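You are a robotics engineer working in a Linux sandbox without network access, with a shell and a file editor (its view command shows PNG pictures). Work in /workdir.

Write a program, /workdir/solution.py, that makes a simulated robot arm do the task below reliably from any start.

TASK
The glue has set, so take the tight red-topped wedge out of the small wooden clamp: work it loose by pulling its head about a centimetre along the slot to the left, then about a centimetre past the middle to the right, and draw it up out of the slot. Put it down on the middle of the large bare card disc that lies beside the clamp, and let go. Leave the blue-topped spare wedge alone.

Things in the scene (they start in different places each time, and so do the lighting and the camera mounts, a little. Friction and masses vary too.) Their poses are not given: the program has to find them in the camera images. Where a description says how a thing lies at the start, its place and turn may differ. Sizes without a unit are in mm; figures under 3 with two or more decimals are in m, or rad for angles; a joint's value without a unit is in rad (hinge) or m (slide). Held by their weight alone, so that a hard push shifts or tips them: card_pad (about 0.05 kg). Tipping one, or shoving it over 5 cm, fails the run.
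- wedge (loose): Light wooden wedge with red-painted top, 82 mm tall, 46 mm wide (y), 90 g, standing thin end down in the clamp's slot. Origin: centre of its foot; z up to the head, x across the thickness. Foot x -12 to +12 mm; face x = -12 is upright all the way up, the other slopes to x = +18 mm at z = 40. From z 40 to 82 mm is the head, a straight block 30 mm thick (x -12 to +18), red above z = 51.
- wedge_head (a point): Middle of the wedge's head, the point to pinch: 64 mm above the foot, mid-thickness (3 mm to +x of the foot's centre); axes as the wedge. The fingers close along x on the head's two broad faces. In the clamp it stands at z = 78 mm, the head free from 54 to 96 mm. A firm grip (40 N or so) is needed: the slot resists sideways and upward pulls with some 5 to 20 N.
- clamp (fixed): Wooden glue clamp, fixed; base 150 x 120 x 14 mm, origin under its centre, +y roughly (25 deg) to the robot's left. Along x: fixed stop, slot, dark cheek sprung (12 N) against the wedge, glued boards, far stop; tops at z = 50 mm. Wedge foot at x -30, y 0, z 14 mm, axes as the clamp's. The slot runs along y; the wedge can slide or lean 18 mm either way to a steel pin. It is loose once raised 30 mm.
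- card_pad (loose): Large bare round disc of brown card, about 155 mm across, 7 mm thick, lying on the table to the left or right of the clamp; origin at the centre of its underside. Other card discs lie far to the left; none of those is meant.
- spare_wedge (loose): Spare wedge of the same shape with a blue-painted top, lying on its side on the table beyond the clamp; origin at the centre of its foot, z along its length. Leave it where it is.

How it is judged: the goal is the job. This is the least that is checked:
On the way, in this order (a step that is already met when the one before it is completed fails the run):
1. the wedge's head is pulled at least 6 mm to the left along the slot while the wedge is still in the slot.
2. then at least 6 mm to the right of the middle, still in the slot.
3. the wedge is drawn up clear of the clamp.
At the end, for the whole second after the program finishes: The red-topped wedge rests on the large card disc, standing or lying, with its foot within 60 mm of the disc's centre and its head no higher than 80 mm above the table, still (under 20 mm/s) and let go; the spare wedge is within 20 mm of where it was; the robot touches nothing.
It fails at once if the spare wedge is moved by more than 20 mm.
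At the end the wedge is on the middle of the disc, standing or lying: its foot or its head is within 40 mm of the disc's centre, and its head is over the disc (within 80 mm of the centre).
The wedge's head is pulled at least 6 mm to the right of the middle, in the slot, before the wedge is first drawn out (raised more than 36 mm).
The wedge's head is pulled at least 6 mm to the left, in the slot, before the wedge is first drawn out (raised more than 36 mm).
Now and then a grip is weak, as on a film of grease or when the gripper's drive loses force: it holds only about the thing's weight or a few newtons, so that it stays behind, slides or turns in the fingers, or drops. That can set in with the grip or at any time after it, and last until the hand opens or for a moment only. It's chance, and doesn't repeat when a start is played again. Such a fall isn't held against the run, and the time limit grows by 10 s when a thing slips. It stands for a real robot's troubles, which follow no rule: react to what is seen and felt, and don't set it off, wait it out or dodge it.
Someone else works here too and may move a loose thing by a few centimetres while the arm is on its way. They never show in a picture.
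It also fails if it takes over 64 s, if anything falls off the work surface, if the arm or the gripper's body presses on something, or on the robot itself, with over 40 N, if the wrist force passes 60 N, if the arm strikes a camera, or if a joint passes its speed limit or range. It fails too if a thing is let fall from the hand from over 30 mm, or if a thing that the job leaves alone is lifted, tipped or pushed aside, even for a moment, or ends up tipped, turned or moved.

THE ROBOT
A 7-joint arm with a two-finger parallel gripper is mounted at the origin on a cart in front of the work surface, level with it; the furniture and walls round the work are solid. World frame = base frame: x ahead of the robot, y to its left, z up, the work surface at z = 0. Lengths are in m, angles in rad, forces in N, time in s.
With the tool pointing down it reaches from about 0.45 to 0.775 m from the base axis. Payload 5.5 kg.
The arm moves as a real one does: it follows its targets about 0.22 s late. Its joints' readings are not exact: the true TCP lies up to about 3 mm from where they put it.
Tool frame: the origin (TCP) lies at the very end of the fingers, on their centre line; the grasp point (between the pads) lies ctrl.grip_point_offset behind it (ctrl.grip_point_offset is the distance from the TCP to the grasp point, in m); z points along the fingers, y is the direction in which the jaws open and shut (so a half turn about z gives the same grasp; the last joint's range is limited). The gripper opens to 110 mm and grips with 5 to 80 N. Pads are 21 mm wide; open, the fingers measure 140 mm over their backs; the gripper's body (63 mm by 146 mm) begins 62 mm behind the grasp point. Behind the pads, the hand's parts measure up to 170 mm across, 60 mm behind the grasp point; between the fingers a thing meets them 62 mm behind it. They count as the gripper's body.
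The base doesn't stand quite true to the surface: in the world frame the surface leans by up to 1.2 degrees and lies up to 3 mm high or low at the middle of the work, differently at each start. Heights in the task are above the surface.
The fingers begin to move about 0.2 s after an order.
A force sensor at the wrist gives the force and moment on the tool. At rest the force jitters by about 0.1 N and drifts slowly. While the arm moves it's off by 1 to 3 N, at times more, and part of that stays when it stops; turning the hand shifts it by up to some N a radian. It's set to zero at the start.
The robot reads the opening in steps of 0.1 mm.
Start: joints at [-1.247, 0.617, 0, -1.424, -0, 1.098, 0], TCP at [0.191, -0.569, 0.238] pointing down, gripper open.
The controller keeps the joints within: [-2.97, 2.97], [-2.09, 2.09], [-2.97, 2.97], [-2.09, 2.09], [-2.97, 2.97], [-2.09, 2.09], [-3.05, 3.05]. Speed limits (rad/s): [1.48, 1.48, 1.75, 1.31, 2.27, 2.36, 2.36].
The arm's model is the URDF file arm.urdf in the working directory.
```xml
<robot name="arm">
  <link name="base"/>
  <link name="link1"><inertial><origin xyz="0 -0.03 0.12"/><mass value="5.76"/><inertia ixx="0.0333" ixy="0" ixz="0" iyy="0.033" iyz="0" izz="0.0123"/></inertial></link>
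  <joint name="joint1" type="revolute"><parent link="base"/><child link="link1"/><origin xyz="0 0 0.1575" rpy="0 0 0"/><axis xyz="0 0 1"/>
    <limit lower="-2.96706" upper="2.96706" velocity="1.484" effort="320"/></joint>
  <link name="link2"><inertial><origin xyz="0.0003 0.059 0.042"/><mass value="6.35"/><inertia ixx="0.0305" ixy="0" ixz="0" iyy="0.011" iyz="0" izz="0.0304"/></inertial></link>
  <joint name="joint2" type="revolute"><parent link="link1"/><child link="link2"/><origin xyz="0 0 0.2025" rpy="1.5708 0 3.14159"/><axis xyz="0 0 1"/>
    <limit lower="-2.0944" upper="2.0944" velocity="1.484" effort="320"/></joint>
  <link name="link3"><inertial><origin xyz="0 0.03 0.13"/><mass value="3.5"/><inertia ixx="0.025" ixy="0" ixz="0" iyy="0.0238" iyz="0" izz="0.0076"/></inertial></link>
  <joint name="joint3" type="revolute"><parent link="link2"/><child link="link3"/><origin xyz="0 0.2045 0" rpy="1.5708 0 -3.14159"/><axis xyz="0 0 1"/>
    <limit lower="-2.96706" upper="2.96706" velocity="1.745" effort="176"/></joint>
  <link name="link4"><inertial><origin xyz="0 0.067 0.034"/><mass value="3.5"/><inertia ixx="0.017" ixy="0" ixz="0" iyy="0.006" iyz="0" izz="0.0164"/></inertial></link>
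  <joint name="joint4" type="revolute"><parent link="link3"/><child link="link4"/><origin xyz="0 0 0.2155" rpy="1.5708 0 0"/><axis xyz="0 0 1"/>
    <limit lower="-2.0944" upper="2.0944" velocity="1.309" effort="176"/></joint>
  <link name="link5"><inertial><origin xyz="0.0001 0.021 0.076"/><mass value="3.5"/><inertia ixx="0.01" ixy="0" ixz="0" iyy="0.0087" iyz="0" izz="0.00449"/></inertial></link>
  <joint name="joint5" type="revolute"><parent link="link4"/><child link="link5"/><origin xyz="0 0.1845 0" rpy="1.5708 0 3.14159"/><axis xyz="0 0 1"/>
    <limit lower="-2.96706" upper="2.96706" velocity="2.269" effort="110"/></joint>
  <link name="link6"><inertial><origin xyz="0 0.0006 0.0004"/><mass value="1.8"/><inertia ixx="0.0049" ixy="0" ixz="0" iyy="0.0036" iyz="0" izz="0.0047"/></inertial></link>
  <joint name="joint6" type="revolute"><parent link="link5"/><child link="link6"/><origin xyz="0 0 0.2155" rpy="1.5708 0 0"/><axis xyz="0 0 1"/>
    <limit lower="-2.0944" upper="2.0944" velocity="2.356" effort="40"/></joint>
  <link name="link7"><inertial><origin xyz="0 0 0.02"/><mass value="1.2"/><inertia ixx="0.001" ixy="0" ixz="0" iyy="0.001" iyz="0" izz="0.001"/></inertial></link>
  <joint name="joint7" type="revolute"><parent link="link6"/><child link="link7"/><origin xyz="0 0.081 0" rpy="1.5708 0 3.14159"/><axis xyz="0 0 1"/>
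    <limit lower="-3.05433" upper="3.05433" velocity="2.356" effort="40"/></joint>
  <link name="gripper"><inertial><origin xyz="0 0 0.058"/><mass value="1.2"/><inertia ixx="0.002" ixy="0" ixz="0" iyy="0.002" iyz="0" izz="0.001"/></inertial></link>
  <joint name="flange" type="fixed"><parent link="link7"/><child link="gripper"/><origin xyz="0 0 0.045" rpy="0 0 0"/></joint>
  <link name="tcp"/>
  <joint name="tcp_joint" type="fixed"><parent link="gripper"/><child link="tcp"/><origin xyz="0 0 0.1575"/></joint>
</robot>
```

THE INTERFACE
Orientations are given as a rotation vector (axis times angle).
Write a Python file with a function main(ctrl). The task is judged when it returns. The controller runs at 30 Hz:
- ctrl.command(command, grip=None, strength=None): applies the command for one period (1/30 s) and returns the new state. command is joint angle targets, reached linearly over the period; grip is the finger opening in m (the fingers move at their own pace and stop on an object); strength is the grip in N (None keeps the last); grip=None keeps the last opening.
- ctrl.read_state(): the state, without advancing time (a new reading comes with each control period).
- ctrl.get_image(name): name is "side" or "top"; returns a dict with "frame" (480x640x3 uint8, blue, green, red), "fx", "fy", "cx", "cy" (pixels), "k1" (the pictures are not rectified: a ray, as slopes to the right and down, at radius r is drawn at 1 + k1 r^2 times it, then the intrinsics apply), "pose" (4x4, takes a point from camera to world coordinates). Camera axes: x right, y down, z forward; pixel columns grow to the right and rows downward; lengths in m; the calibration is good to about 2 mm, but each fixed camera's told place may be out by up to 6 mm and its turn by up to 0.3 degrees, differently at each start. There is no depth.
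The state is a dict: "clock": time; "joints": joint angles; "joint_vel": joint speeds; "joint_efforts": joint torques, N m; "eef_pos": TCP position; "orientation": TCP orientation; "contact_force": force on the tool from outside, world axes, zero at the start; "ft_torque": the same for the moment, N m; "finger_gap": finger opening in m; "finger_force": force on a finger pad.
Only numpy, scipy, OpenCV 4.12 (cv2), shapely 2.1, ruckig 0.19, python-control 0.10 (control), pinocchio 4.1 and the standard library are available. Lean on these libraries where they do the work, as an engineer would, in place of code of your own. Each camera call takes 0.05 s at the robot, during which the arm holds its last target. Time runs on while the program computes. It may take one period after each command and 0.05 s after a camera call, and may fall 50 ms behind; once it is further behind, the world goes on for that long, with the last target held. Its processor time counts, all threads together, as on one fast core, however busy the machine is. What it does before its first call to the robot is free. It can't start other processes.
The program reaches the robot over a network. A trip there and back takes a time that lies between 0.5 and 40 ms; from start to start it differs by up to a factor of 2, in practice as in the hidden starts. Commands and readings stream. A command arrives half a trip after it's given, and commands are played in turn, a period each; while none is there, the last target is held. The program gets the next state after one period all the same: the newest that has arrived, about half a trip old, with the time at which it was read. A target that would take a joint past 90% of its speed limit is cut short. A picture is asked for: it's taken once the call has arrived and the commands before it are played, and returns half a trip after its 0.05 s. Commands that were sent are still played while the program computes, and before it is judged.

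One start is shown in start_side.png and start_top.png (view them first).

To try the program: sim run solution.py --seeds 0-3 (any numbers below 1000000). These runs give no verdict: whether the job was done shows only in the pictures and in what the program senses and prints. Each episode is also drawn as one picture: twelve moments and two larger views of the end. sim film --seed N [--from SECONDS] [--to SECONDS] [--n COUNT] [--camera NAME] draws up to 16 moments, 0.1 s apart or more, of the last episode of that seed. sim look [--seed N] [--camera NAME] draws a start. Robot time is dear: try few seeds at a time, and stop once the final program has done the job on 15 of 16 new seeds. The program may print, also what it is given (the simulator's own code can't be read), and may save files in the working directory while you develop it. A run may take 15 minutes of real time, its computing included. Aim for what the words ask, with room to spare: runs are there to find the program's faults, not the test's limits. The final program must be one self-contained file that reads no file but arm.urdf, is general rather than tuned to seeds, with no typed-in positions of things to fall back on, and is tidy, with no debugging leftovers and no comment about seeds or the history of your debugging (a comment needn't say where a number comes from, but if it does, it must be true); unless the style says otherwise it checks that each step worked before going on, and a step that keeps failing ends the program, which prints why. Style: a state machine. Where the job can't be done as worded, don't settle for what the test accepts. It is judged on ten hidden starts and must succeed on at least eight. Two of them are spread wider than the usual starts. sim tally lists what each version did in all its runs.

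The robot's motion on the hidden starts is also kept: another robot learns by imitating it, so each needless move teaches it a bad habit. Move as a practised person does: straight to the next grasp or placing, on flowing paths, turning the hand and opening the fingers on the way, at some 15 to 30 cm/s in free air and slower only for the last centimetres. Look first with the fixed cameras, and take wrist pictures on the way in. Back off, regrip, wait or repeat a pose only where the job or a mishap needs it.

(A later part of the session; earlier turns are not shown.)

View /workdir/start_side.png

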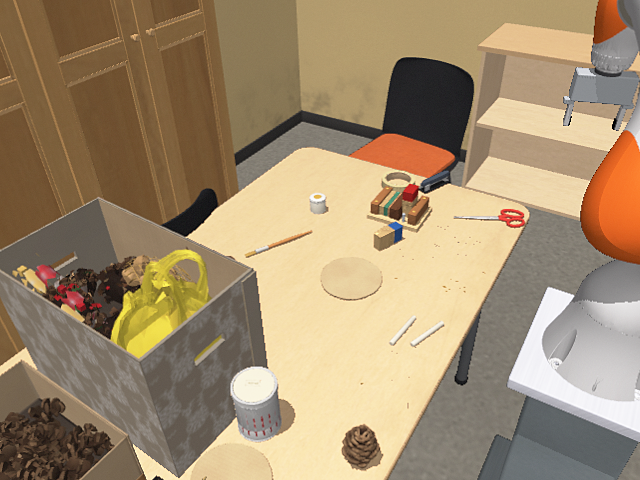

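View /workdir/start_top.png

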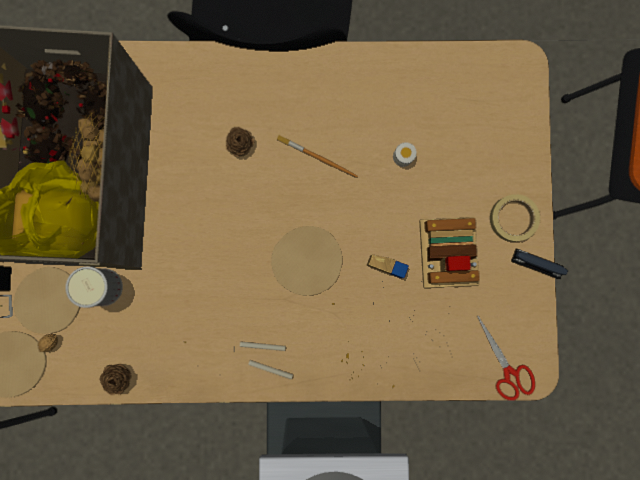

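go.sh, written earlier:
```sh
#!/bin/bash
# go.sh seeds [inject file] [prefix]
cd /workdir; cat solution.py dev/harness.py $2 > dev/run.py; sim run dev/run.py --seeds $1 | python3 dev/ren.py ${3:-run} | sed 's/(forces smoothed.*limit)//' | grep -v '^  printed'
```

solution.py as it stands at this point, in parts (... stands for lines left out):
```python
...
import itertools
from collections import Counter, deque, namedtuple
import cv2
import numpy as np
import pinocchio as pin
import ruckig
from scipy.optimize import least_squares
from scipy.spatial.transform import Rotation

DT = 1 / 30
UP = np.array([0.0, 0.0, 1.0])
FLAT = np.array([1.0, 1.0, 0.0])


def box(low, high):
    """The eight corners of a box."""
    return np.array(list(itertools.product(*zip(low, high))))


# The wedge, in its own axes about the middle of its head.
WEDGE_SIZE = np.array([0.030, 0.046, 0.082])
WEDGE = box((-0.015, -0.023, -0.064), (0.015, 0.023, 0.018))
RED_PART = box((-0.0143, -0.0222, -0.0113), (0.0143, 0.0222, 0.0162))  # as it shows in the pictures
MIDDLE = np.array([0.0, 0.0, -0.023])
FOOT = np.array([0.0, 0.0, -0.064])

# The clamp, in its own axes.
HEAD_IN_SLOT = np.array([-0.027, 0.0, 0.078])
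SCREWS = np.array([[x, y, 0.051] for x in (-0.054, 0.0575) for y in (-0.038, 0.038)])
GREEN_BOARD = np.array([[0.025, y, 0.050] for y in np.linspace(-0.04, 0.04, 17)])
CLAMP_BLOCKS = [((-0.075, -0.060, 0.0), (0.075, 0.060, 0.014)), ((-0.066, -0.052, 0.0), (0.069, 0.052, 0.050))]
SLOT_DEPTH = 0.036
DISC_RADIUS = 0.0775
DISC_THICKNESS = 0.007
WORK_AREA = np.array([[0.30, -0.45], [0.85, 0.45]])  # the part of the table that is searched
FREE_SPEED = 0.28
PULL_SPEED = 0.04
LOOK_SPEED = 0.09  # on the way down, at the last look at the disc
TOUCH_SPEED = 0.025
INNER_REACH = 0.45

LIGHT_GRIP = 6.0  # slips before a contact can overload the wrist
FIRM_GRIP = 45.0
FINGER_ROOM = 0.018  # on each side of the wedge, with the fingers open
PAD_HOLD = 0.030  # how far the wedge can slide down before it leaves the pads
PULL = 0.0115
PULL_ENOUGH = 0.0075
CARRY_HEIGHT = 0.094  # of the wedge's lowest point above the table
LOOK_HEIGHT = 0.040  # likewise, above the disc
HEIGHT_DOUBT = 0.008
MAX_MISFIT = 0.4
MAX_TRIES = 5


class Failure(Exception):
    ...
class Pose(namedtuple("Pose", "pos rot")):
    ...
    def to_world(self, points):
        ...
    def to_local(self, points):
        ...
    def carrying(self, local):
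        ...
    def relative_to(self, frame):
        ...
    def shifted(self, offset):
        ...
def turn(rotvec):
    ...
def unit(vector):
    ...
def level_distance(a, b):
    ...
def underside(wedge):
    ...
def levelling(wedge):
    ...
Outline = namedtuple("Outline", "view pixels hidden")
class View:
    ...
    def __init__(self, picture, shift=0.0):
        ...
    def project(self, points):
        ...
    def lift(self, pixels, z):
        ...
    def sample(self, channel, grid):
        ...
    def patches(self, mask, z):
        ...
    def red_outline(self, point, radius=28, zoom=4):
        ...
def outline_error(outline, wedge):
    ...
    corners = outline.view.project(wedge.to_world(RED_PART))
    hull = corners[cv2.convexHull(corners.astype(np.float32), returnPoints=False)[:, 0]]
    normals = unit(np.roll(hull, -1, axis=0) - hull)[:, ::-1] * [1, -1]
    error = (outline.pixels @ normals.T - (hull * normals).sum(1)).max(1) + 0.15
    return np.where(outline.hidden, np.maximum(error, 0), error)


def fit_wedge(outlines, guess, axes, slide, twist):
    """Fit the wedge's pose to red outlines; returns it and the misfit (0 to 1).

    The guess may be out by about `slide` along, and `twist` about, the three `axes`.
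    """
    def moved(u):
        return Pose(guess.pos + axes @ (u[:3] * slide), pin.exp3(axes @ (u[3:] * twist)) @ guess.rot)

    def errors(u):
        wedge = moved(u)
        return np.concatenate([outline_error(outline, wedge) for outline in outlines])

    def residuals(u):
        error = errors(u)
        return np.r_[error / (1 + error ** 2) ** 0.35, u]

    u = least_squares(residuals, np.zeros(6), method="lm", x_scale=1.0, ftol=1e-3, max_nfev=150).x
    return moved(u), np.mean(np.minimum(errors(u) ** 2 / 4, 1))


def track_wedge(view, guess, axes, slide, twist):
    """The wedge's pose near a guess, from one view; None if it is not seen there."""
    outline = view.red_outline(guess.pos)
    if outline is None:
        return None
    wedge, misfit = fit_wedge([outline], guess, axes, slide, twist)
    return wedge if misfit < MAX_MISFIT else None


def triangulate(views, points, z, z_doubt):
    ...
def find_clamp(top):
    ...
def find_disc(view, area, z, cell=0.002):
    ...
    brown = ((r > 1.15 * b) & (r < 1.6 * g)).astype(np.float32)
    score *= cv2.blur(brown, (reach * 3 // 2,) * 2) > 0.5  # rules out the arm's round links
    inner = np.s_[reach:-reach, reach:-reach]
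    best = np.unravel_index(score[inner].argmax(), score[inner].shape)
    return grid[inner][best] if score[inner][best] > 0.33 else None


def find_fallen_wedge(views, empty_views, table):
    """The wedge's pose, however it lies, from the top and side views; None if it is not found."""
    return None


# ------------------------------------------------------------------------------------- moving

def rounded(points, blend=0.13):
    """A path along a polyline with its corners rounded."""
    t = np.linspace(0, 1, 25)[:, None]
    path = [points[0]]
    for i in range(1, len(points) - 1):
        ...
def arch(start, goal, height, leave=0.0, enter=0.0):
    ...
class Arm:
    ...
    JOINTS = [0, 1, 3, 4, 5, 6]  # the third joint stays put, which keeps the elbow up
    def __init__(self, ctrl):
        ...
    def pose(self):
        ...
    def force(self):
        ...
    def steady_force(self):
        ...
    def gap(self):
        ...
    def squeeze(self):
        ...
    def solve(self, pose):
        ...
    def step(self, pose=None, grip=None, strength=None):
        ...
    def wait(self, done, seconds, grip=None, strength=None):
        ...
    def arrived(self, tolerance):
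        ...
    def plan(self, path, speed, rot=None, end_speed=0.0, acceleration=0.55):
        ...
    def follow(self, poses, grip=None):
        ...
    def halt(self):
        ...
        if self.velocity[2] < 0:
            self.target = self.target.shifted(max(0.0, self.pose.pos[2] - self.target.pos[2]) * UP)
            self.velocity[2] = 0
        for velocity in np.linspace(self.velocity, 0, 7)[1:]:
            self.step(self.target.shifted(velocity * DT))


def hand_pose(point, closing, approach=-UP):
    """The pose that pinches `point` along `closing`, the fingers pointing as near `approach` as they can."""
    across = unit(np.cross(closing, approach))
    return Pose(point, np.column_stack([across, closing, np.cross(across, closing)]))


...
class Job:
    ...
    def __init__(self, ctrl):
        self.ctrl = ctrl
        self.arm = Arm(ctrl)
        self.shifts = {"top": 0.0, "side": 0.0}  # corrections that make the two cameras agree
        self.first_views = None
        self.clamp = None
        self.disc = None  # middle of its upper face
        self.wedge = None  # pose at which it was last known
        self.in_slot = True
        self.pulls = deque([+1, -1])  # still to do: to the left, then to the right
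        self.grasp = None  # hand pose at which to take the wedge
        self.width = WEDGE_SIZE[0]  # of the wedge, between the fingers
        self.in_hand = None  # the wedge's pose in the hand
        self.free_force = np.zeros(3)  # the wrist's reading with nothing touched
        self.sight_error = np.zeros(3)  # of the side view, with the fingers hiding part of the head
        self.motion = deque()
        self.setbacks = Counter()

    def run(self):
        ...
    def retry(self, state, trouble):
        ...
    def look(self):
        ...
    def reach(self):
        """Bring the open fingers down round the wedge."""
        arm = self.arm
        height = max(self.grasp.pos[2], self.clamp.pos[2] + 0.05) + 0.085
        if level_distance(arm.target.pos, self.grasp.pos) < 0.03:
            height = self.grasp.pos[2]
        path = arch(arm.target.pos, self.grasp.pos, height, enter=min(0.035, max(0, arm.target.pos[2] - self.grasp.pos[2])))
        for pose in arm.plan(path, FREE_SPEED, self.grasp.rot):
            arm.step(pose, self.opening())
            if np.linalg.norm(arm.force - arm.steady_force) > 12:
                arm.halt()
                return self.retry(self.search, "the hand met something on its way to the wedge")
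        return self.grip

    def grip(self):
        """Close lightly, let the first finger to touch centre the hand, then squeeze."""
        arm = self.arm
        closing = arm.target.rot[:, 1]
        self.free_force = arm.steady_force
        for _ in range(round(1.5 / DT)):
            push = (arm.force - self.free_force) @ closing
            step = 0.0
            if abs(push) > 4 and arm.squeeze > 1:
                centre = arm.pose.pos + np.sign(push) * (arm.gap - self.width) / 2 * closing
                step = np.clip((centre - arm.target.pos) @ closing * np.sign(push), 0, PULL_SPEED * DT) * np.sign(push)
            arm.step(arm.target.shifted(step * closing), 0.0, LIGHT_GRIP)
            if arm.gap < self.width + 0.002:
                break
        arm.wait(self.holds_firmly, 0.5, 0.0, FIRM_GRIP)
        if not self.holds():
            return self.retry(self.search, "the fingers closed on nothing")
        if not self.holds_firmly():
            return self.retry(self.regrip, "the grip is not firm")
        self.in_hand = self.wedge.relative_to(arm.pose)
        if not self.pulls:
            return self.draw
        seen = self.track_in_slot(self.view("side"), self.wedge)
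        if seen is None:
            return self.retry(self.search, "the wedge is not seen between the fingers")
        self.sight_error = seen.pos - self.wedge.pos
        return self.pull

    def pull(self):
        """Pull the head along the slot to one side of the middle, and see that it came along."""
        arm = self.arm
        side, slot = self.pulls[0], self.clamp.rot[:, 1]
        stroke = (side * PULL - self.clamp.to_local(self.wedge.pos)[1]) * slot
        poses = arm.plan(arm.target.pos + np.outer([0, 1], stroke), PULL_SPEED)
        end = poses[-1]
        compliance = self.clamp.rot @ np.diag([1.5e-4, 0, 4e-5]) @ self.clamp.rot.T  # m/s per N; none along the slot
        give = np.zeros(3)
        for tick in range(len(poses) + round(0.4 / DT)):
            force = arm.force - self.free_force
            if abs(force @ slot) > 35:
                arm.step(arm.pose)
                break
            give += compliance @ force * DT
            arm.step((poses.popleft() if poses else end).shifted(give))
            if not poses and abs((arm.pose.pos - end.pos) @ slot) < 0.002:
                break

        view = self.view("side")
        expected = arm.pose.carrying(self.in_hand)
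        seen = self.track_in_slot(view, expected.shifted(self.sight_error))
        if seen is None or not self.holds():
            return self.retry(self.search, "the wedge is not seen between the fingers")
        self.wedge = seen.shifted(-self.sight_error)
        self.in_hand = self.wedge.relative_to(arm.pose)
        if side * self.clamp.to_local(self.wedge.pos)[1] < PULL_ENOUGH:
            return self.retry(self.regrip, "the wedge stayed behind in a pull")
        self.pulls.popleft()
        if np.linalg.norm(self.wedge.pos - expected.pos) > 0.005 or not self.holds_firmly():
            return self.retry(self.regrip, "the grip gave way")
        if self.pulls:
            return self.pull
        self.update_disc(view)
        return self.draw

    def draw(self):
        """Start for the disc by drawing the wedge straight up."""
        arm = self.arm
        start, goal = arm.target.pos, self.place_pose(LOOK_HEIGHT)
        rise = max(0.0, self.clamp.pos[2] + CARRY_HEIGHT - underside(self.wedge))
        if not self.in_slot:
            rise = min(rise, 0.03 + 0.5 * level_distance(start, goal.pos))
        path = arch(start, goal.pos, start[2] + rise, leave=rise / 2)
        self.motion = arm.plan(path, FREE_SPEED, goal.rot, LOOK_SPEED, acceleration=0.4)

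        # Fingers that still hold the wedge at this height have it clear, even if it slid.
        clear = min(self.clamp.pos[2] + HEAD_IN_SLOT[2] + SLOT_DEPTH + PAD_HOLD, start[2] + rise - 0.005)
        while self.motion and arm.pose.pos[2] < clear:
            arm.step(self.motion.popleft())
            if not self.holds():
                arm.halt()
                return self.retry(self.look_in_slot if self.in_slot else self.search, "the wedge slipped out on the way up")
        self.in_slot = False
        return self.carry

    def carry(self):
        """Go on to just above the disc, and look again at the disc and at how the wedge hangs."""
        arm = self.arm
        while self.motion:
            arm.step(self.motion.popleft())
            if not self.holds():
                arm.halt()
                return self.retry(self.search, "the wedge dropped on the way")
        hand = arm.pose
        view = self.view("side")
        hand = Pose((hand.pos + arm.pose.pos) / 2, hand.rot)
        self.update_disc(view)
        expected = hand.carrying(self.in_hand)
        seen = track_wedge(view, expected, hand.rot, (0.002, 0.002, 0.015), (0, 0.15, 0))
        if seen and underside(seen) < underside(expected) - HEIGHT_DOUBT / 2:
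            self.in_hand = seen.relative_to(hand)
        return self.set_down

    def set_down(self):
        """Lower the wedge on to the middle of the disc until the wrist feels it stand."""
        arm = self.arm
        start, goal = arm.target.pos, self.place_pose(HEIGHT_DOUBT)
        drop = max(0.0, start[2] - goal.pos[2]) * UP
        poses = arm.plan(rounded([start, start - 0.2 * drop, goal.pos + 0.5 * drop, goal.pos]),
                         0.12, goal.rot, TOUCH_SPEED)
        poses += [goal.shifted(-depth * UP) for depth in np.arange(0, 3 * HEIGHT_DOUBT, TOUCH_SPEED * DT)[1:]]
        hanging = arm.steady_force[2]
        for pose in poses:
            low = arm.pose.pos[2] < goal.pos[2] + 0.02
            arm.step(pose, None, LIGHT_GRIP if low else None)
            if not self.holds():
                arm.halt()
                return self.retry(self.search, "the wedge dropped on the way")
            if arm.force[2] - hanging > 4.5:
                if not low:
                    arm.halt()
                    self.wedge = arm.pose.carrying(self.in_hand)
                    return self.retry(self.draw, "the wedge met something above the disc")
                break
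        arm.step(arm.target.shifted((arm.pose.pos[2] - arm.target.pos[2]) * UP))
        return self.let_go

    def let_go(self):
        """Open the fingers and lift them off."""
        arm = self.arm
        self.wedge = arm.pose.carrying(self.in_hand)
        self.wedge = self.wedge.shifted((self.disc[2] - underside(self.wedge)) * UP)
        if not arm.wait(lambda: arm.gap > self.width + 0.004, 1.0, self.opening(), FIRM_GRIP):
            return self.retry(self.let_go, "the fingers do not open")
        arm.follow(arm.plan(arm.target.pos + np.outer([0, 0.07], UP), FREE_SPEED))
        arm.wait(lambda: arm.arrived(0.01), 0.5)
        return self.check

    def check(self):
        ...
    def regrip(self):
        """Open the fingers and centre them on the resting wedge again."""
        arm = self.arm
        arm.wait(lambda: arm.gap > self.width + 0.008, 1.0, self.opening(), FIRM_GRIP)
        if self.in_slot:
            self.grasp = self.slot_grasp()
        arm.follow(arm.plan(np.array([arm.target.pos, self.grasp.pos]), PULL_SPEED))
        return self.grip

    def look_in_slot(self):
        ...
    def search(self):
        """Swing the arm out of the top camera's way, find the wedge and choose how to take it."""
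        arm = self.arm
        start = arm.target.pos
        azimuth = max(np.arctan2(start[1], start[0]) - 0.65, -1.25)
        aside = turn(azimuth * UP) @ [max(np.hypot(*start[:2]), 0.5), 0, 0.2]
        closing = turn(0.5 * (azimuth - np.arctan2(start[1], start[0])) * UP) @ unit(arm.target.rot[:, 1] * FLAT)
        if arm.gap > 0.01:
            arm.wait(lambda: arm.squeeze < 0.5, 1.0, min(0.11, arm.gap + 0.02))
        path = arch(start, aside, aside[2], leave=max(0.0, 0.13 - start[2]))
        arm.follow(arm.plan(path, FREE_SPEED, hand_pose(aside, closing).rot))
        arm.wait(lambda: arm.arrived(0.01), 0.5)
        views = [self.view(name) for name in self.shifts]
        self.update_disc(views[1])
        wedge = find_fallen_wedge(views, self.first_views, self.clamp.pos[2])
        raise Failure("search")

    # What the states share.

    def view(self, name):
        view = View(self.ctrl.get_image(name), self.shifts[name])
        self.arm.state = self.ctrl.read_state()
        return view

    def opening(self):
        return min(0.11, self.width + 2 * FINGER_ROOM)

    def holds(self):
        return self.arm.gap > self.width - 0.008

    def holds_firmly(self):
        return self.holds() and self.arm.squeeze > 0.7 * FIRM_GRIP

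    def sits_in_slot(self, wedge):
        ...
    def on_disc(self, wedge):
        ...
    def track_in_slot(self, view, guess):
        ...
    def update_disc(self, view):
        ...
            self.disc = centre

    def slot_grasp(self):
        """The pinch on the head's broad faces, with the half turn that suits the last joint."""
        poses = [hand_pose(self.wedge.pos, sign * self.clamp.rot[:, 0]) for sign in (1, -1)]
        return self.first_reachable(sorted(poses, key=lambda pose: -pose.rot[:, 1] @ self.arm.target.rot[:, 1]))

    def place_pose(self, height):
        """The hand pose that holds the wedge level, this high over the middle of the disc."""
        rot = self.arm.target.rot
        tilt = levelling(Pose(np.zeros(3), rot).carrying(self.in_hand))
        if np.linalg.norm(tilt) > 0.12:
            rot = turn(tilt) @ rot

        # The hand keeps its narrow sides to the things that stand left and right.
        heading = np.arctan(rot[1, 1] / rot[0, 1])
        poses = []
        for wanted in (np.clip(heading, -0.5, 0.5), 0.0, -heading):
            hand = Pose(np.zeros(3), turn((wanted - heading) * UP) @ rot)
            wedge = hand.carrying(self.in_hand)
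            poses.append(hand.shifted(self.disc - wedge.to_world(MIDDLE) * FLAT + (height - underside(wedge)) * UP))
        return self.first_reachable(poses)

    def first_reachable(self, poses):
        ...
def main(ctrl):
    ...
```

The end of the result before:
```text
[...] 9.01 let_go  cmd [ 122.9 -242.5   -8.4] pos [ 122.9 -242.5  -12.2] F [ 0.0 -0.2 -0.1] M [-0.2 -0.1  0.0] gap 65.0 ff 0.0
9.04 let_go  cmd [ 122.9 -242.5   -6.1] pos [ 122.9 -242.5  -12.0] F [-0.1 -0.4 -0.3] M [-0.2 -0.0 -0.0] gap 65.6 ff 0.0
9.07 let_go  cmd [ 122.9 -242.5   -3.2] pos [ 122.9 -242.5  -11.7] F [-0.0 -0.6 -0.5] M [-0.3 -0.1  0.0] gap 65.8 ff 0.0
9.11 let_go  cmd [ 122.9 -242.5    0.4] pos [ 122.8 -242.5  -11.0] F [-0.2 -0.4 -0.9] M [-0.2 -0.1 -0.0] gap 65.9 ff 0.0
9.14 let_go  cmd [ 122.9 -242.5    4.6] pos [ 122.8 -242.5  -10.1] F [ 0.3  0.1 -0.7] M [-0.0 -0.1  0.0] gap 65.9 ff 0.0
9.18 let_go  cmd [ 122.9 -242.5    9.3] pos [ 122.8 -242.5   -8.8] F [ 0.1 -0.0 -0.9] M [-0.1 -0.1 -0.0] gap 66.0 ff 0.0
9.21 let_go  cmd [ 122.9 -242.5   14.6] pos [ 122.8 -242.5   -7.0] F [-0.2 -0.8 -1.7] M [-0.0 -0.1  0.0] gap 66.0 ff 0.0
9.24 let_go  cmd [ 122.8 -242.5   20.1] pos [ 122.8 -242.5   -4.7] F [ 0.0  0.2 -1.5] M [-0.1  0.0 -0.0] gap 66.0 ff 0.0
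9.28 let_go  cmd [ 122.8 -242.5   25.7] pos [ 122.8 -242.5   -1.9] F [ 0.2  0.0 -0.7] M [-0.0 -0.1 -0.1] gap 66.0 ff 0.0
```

```bash
cd /workdir; python3 - <<'E'
s=open('solution.py').read()
def rep(a,b,n=1):
    global s
    assert s.count(a)>=1,a
    s=s.replace(a,b)
def between(a,b,new):
    global s
    i=s.index(a); j=s.index(b,i); s=s[:i]+new+s[j:]
rep("CARRY_HEIGHT = 0.094","CARRY_HEIGHT = 0.100")
between("def find_fallen_wedge","# ------------------------------------------------------------------------------------- moving",'''def change_map(view, before):
    """For each pixel, how surely (0 to 1) it differs from an earlier view."""
    ratio = cv2.GaussianBlur(np.log((view.image + 15) / (before.image + 15)), (0, 0), 0.7)
    return np.minimum(np.abs(ratio).max(2) / 0.07, 1), ratio


def wood_evidence(view, change, ratio, wedge):
    """How well (0 to 1) the changes in a view fill and outline the bare wood of a wedge at this pose."""
    fill = view.sample(change, wedge.to_world(WOOD_INSIDE)[None]).mean()
    corners = view.project(wedge.to_world(WEDGE))
    order = cv2.convexHull(corners.astype(np.float32), returnPoints=False)[:, 0]
    share = np.linspace(0.1, 0.9, 8)[:, None, None]
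    first, second = order, np.roll(order, -1)
    points = corners[first] + share * (corners[second] - corners[first])
    bare = (WEDGE[first] + share * (WEDGE[second] - WEDGE[first]))[..., 2] < -0.015
    normals = unit(corners[second] - corners[first])[:, ::-1] * [1, -1]
    across = (points[bare][:, None] + np.arange(-2.5, 3)[:, None] * np.broadcast_to(normals, points.shape)[bare][:, None])
    profile = cv2.remap(ratio, across.astype(np.float32), None, cv2.INTER_LINEAR)
    steps = np.abs(profile[:, 2:] - profile[:, :-2]).max((1, 2))
    return (fill + np.minimum(steps / 0.1, 1).mean()) / 2


def find_fallen_wedge(views, first_views, table):
    """The wedge's pose, however it lies, from the top and side views; None if it is not found.

    The red block's outlines give its place and axes. The side on which the bare wood joins it
    is the one where the pictures differ from those taken at the start.
    """
    top, side = views
    changes = [change_map(view, before) for view, before in zip(views, first_views)]
    starts = [turn(yaw * UP) @ turn(tip) for yaw in np.radians([0, 45, 90, 135])
              for tip in ((0, 0, 0), (0, np.pi / 4, 0), (np.pi / 2, 0, 0), (np.pi / 4, 0, 0), (-np.pi / 4, 0, 0))]
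    found = []
    for patch in top.patches(top.redness > 0.3, table + 0.03):
        sight_line = top.lift(top.project(patch), table + np.arange(0.012, 0.13, 0.003)[:, None])
        red = cv2.blur(side.sample(side.redness, sight_line[None]), (7, 1)).ravel()
        point = sight_line[red.argmax()] if red.max() > 0.22 else patch - 0.01 * UP
        outlines = [outline for outline in (view.red_outline(point) for view in views) if outline]
        if not outlines:
            continue
        fits = [fit_wedge(outlines, Pose(point, rot), np.eye(3), 0.008, 0.6) for rot in starts]
        for block, _ in sorted(fits, key=lambda fit: fit[1])[:8]:
            for quarter in range(4):
                rot = block.rot @ turn((0, quarter * np.pi / 2, 0))
                wedge = Pose(block.to_world(RED_PART).mean(0) - rot @ RED_PART.mean(0), rot)
                if np.linalg.norm(levelling(wedge)) < 0.2:
                    wedge = Pose(wedge.pos, turn(levelling(wedge)) @ rot)
                if underside(wedge) > table - 0.015:
                    misfit = outline_misfit(outlines, wedge)
                    wood = np.mean([wood_evidence(view, *change, wedge) for view, change in zip(views, changes)])
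                    found.append((wood - misfit, wedge))
    score, wedge = max(found, key=lambda item: item[0], default=(0, None))
    return wedge if score > 0.3 else None


''')
rep("MIDDLE = np","""WOOD_INSIDE = np.array(list(itertools.product((-0.008, 0, 0.008), (-0.015, 0, 0.015), (-0.058, -0.048, -0.038))))
MIDDLE = np""")
between("def fit_wedge","def track_wedge",'''def outline_misfit(outlines, wedge):
    """Roughly the share of the outlines that a wedge at this pose leaves unexplained."""
    errors = np.concatenate([outline_error(outline, wedge) for outline in outlines])
    return np.minimum(errors ** 2 / 4, 1).mean()


def fit_wedge(outlines, guess, axes, slide, twist):
    """Fit the wedge's pose to red outlines; returns it and the misfit.

    The guess may be out by about `slide` along, and `twist` about, the three `axes`.
    """
    def moved(u):
        return Pose(guess.pos + axes @ (u[:3] * slide), pin.exp3(axes @ (u[3:] * twist)) @ guess.rot)

    def residuals(u):
        wedge = moved(u)
        errors = np.concatenate([outline_error(outline, wedge) for outline in outlines])
        return np.r_[errors / (1 + errors ** 2) ** 0.35, u]

    wedge = moved(least_squares(residuals, np.zeros(6), method="lm", x_scale=1.0, ftol=1e-3, max_nfev=150).x)
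    return wedge, outline_misfit(outlines, wedge)


''')
between("        arm.wait(self.holds_firmly, 0.5","    def pull(",'''        arm.step(arm.target.shifted((arm.pose.pos[2] - arm.target.pos[2] + 0.0003) * UP))  # no pressing down
        if self.pulls:
            seen = self.track_in_slot(self.view("side"), self.wedge)
            if seen is None:
                return self.retry(self.search, "the wedge is not seen between the fingers")
            self.sight_error = seen.pos - self.wedge.pos
        arm.step(strength=FIRM_GRIP / 2)
        arm.wait(self.holds_firmly, 0.5, strength=FIRM_GRIP)
        if not self.holds():
            return self.retry(self.search, "the fingers closed on nothing")
        if not self.holds_firmly():
            return self.retry(self.regrip, "the grip is not firm")
        self.in_hand = self.wedge.relative_to(arm.pose)
        return self.pull if self.pulls else self.draw

''')
rep("side * PULL - self.clamp.to_local(self.wedge.pos)[1]) * slot","side * PULL - self.clamp.to_local(arm.target.to_world(self.in_hand.pos))[1]) * slot")
rep("expected = arm.pose.carrying(self.in_hand)\n        seen = self.track_in_slot","expected = self.pictured_hand.carrying(self.in_hand)\n        seen = self.track_in_slot")
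rep("        self.in_hand = self.wedge.relative_to(arm.pose)\n        if side","        self.in_hand = self.wedge.relative_to(self.pictured_hand)\n        if side")
rep("""        hand = arm.pose
        view = self.view("side")
        hand = Pose((hand.pos + arm.pose.pos) / 2, hand.rot)
""","""        view = self.view("side")
        hand = self.pictured_hand
""")
between('        view = View(self.ctrl.get_image(name)','    def opening','''        """Take a picture, and note where the hand was at that moment."""
        arm = self.arm
        before, asked = arm.pose, arm.state["clock"]
        picture = self.ctrl.get_image(name)
        arm.state = self.ctrl.read_state()
        share = 1 - PICTURE_TIME / max(arm.state["clock"] - asked, PICTURE_TIME)
        self.pictured_hand = before.shifted(share * (arm.pose.pos - before.pos))
        return View(picture, self.shifts[name])

''')
rep("DT = 1 / 30\n","DT = 1 / 30\nPICTURE_TIME = 0.05\n")
rep("        self.motion = deque()\n","        self.pictured_hand = None\n        self.motion = deque()\n")
rep("leave=rise / 2","leave=0.55 * rise")
rep("self.opening(), FIRM_GRIP)","self.opening(), LIGHT_GRIP)")
between("        arm.step(arm.target.shifted((arm.pose.pos[2] - arm.target.pos[2]) * UP))\n        return self.let_go","        if not arm.wait(lambda: arm.gap > self.width + 0.004",'''        arm.step(arm.target.shifted((arm.pose.pos[2] - arm.target.pos[2]) * UP))
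        self.wedge = arm.pose.carrying(self.in_hand)
        self.wedge = self.wedge.shifted((self.disc[2] - underside(self.wedge)) * UP)
        self.update_disc(self.view("side"))
        if level_distance(self.wedge.to_world(MIDDLE), self.disc) > 0.02:
            return self.retry(self.grip, "the disc was moved at the last moment")
        return self.let_go

    def let_go(self):
        """Open the fingers and lift them off."""
        arm = self.arm
''')
rep('''        raise Failure("search")
''','''        if wedge is None:
            return self.retry(self.search, "the wedge is not found")
        self.wedge = wedge
        self.in_slot = self.sits_in_slot(wedge)
        if self.in_slot:
            self.width, self.grasp = WEDGE_SIZE[0], self.slot_grasp()
            return self.reach
        if self.pulls:
            raise Failure("the wedge left the slot before it was worked loose")
        if self.on_disc(wedge) and abs(underside(wedge) - self.disc[2]) < 0.012:
            return None
        b, g, r = cv2.split(views[0].image)
        self.width, self.grasp = self.loose_grasp(views[0].patches(b > 1.3 * r + 15, self.clamp.pos[2] + 0.04))
        return self.reach
''')
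rep('''    def place_pose(self''','''    def loose_grasp(self, spare_heads):
        """The width and hand pose of the best pinch on a fallen wedge that keeps clear of its neighbours."""
        wedge = self.wedge
        lowest = max(underside(wedge), self.clamp.pos[2]) + self.ctrl.grip_point_offset + 0.012
        rise = wedge.rot[2, 2]
        best_place = -0.018 if abs(rise) < 0.7 else (0.0 if rise > 0 else -0.046)
        options = []
        for axis, place, tilt, sign in itertools.product(
                range(3), (-0.018, -0.005, 0.0, -0.032, -0.046), (0, 0.35, -0.35), (1, -1)):
            closing, width = sign * wedge.rot[:, axis], WEDGE_SIZE[axis]
            if abs(closing[2]) > 0.72 or (abs(rise) >= 0.7 and abs(place - best_place) > 0.015):
                continue
            point = wedge.to_world(MIDDLE if axis == 2 else place * UP)
            point[2] = max(point[2], lowest + abs(closing[2]) * (width / 2 + FINGER_ROOM))
            hand = hand_pose(point, closing, turn(tilt * closing) @ -UP)
            fingers = hand.to_world(finger_points(opening(width)))
            gaps = [np.linalg.norm(np.clip(local, *block) - local, axis=1).min()
                    for local in [self.clamp.to_local(fingers)] for block in CLAMP_BLOCKS]
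            if min(gaps) < 0.003:
                continue
            spare = min((level_distance(finger, head) for head in spare_heads for finger in fingers), default=1.0)
            cost = (200 * max(0, 0.008 - min(gaps)) + 60 * max(0, 0.075 - spare) + 25 * abs(place - best_place)
                    + 2 * abs(tilt) + 3 * abs(closing[2]) + (0, 0.3, 2.0)[axis]
                    + 0.2 * np.linalg.norm(pin.log3(hand.rot @ self.arm.target.rot.T)))
            options.append((cost, width, hand))
        for _, width, hand in sorted(options, key=lambda option: option[0]):
            if self.arm.solve(hand) is not None:
                return width, hand
        raise Failure("the wedge lies where the fingers cannot get at it")

    def place_pose(self''')
rep('''    def opening(self):
        return min(0.11, self.width + 2 * FINGER_ROOM)

''','')
rep("self.opening()","opening(self.width)")
rep('''def hand_pose(''','''def opening(width):
    return min(0.11, width + 2 * FINGER_ROOM)


def finger_points(gap):
    """Points on the two fingers, in the tool's axes about the grasp point."""
    sideways = [sign * (gap / 2 + depth) for sign in (1, -1) for depth in (0, 0.015)]
    return np.array(list(itertools.product((-0.011, 0, 0.011), sideways, (0.0125, -0.01, -0.035))))


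def hand_pose(''')
open('solution.py','w').write(s)
E
dev/go.sh 4-11
```

```text
seed 4: ran (12.35 s, 0.18 s of it while the program computed)
  peaks : {'wrist_N': 14.99, 'joint_speed': 0.42}
     0.00 look     F 0.0 mis 0.02 disc [556.5, -116.2, 6.7] head [554.3, 219.9, 78.9] yaw -17
     4.98 grip     F15.6 mis 0.01 wedge [-0.0, 0.0, -0.0] hand [3.2, -0.0, 0.7] sight [0.3, 0.5, 0.0] gap 29.9
     5.69 pull     F 6.5 mis 0.01 disc [556.5, -116.2, 6.7] wedge [-0.1, 9.7, 0.2] hand [3.3, 10.3, 0.8] inhand [-0.2, -3.4, 0.7]
     6.66 pull     F 6.1 mis 0.01 disc [554.5, -116.2, 6.7] wedge [-0.2, -9.1, 0.5] hand [3.4, -10.0, 1.1] inhand [0.4, -3.5, 0.7]
     8.77 carry    F 2.9 mis 0.01 disc [556.5, -114.2, 6.7] inhand [0.4, -3.5, 0.7]
     9.83 set_down F11.1 dz -2.4
    11.04 check    F 0.0 mis 0.01 disc [556.5, -116.2, 6.7]
    DONE
seed 5: ran (12.54 s, 0.19 s of it while the program computed)
  peaks : {'wrist_N': 12.06, 'joint_speed': 0.37}
     0.00 look     F 0.0 mis 0.03 disc [635.6, 120.5, 6.5] head [563.6, -228.1, 77.0] yaw -9
    4.0 s: the grip is not firm
     4.01 grip     F 7.2 mis 0.04 wedge [0.0, -0.0, -0.0] hand [0.2, 0.0, 0.9] sight [1.9, -0.8, 0.0] gap 29.9
     4.47 regrip   F 5.4
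     5.02 grip     F 5.3 mis 0.03 wedge [0.0, -0.0, -0.0] hand [0.1, 0.0, 0.2] sight [2.8, -0.2, 0.0] gap 29.8
     5.72 pull     F 8.4 mis 0.04 disc [635.6, 120.5, 6.5] wedge [-0.4, 9.9, 0.3] hand [0.2, 10.2, 0.4] inhand [0.1, -0.6, 0.2]
     6.77 pull     F 6.8 mis 0.05 disc [637.6, 120.5, 6.5] wedge [-1.2, -9.2, 0.2] hand [0.2, -10.5, 0.3] inhand [0.9, -1.4, 0.2]
     9.04 carry    F 2.7 mis 0.06 disc [637.6, 120.5, 6.5] inhand [0.9, -1.4, 0.2]
    10.03 set_down F12.9 dz 0.2
    11.23 check    F 0.0 mis 0.03 disc [637.6, 120.5, 6.5]
    DONE
seed 6: ran (12.32 s, 0.17 s of it while the program computed)
  peaks : {'wrist_N': 18.09, 'joint_speed': 0.42}
     0.00 look     F 0.0 mis 0.01 disc [545.0, -125.4, 5.5] head [492.3, 178.2, 78.8] yaw -5
     4.85 grip     F18.5 mis 0.01 wedge [0.0, -0.0, -0.0] hand [-3.3, -0.0, 0.1] sight [0.0, -0.0, 0.0] gap 29.9
     5.57 pull     F 7.2 mis 0.01 disc [545.0, -125.4, 5.5] wedge [-0.5, 10.1, 0.2] hand [-3.4, 10.3, 0.3] inhand [0.3, 2.9, 0.1]
     6.58 pull     F 6.9 mis 0.01 disc [545.0, -125.4, 5.5] wedge [-0.4, -9.8, 0.4] hand [-3.5, -10.7, 0.5] inhand [0.3, 3.0, 0.1]
     8.62 carry    F 2.6 mis 0.03 disc [543.0, -115.4, 5.5] inhand [0.3, 3.0, 0.1]
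     9.80 set_down F12.7 dz -4.0
    11.02 check    F 0.0 mis 0.01 disc [543.0, -115.4, 5.5]
    DONE
seed 7: ran (11.18 s, 0.17 s of it while the program computed)
  peaks : {'wrist_N': 18.33, 'joint_speed': 0.37}
     0.00 look     F 0.0 mis 0.01 disc [656.8, 122.3, 6.2] head [610.7, -191.9, 76.9] yaw -11
     3.92 grip     F20.7 mis 0.05 wedge [-0.0, -0.0, -0.0] hand [-3.2, -0.1, 0.2] sight [0.8, 0.6, 0.0] gap 29.8
     4.62 pull     F 8.4 mis 0.03 disc [656.8, 122.3, 6.2] wedge [0.4, 9.6, 0.3] hand [-3.5, 10.2, 0.5] inhand [-0.1, 3.9, 0.2]
     5.61 pull     F 6.6 mis 0.03 disc [658.8, 122.3, 6.2] wedge [0.2, -10.2, 0.4] hand [-3.6, -10.2, 0.6] inhand [-0.4, 3.8, 0.2]
     7.74 carry    F 2.9 mis 0.05 disc [656.8, 128.3, 6.2] inhand [-0.4, 3.8, 0.2]
     8.68 set_down F13.1 dz 1.0
     9.88 check    F 0.0 mis 0.02 disc [656.8, 130.3, 6.2]
    DONE
seed 8: ran (12.85 s, 0.1 s of it while the program computed)
  peaks : {'wrist_N': 11.11, 'joint_speed': 0.42}; upsets: ['card_pad was moved 16 mm at 8.3 s']
     0.00 look     F 0.0 mis 0.19 disc [584.8, -74.7, 9.8] head [527.8, 288.0, 80.5] yaw 11
     4.92 grip     F 8.2 mis 0.06 wedge [-0.0, 0.0, -0.0] hand [0.5, -0.0, 0.7] sight [-0.2, 0.3, 0.0] gap 29.8
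     5.62 pull     F11.3 mis 0.04 disc [584.8, -74.7, 9.8] wedge [-0.6, 9.7, 0.3] hand [0.6, 10.1, 1.0] inhand [0.0, -1.2, 0.7]
     6.62 pull     F 7.4 mis 0.05 disc [584.8, -76.7, 9.8] wedge [-0.1, -9.7, 0.4] hand [0.7, -10.2, 1.1] inhand [0.1, -0.9, 0.7]
     8.84 carry    F 2.4 mis 0.03 disc [590.8, -54.7, 9.8] inhand [0.1, -0.9, 0.7]
    10.34 set_down F 2.5 dz -11.9
    11.54 check    F 0.0 mis 0.01 disc [594.8, -62.7, 9.8]
    DONE
seed 9: ran (11.42 s, 0.13 s of it while the program computed)
  peaks : {'wrist_N': 18.06, 'joint_speed': 0.34}; upsets: ['card_pad was moved 22 mm at 7.1 s']
     0.00 look     F 0.0 mis 0.03 disc [614.1, 94.3, 0.7] head [580.1, -179.5, 73.7] yaw 11
     4.03 grip     F17.8 mis 0.03 wedge [0.0, 0.0, 0.0] hand [-8.0, -0.1, 0.2] sight [0.7, 0.5, 0.0] gap 29.9
     4.73 pull     F 5.3 mis 0.03 disc [614.1, 94.3, 0.7] wedge [-0.4, 9.2, 0.3] hand [-8.1, 10.2, 0.5] inhand [-0.6, 7.6, 0.2]
     5.70 pull     F 5.9 mis 0.03 disc [612.1, 96.3, 0.7] wedge [-0.5, -9.7, 0.2] hand [-8.1, -9.6, 0.4] inhand [-0.6, 7.6, 0.2]
     7.70 carry    F 2.5 mis 0.03 disc [594.1, 84.3, 0.7] inhand [-0.6, 7.6, 0.2]
     8.91 set_down F11.4 dz -4.1
    10.11 check    F 0.0 mis 0.02 disc [594.1, 84.3, 0.7]
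    DONE
seed 10: ran (13.22 s, 0.15 s of it while the program computed)
  peaks : {'wrist_N': 11.99, 'joint_speed': 0.42}
     0.00 look     F 0.0 mis 0.26 disc [485.0, -70.9, 4.1] head [486.7, 259.3, 77.9] yaw -14
     4.87 grip     F12.6 mis 0.02 wedge [-0.0, 0.0, 0.0] hand [-0.3, -0.0, 0.4] sight [-0.2, 1.0, 0.0] gap 29.9
     5.56 pull     F 6.1 mis 0.01 disc [485.0, -70.9, 4.1] wedge [-0.1, 10.1, 0.2] hand [-0.4, 10.2, 0.7] inhand [0.4, 0.3, 0.4]
    6.6 s: the grip gave way
     6.56 pull     F 9.0 mis 0.01 disc [485.0, -70.9, 4.1] wedge [-0.3, -10.0, 0.4] hand [-0.5, -10.9, 0.8] inhand [0.4, 0.2, 0.4]
     7.06 regrip   F 3.7
     7.53 grip     F 2.4 wedge [-0.3, -10.0, 0.4] hand [-0.4, -10.0, 0.4] sight [-0.2, 1.0, 0.0] gap 29.9
     9.62 carry    F 3.4 mis 0.01 disc [483.0, -64.9, 4.1] inhand [0.1, 0.1, 0.0]
    10.72 set_down F10.9 dz -3.3
    11.92 check    F 0.0 mis 0.01 disc [483.0, -64.9, 4.1]
    DONE
seed 11: ran (12.22 s, 0.16 s of it while the program computed)
  peaks : {'wrist_N': 14.51, 'joint_speed': 0.42}
     0.00 look     F 0.0 mis 0.04 disc [520.9, -7.7, 8.0] head [492.4, 285.7, 78.7] yaw -19
     4.98 grip     F13.4 mis 0.01 wedge [-0.0, -0.0, -0.0] hand [0.9, -0.0, 0.6] sight [-0.2, 0.4, 0.0] gap 29.8
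     5.68 pull     F14.4 mis 0.01 disc [520.9, -7.7, 8.0] wedge [0.1, 9.6, 0.2] hand [1.1, 10.1, 0.9] inhand [-0.1, -0.9, 0.6]
     6.68 pull     F 8.8 mis 0.01 disc [520.9, -7.7, 8.0] wedge [0.1, -9.2, 0.5] hand [1.1, -10.1, 1.2] inhand [0.6, -1.0, 0.6]
     8.65 carry    F 2.9 mis 0.01 disc [520.9, -7.7, 8.0] inhand [0.6, -1.0, 0.6]
     9.72 set_down F13.4 dz -2.5
    10.92 check    F 0.0 mis 0.01 disc [520.9, -7.7, 8.0]
    DONE
seed 4 drawn, picture: /workdir/pics/film_30_4.png
seed 5 drawn, picture: /workdir/pics/film_30_5.png
seed 6 drawn, picture: /workdir/pics/film_30_6.png
seed 7 drawn, picture: /workdir/pics/film_30_7.png
seed 8 drawn, picture: /workdir/pics/film_30_8.png
seed 9 drawn, picture: /workdir/pics/film_30_9.png
seed 10 drawn, picture: /workdir/pics/film_30_10.png
seed 11 drawn, picture: /workdir/pics/film_30_11.png
8 run
```

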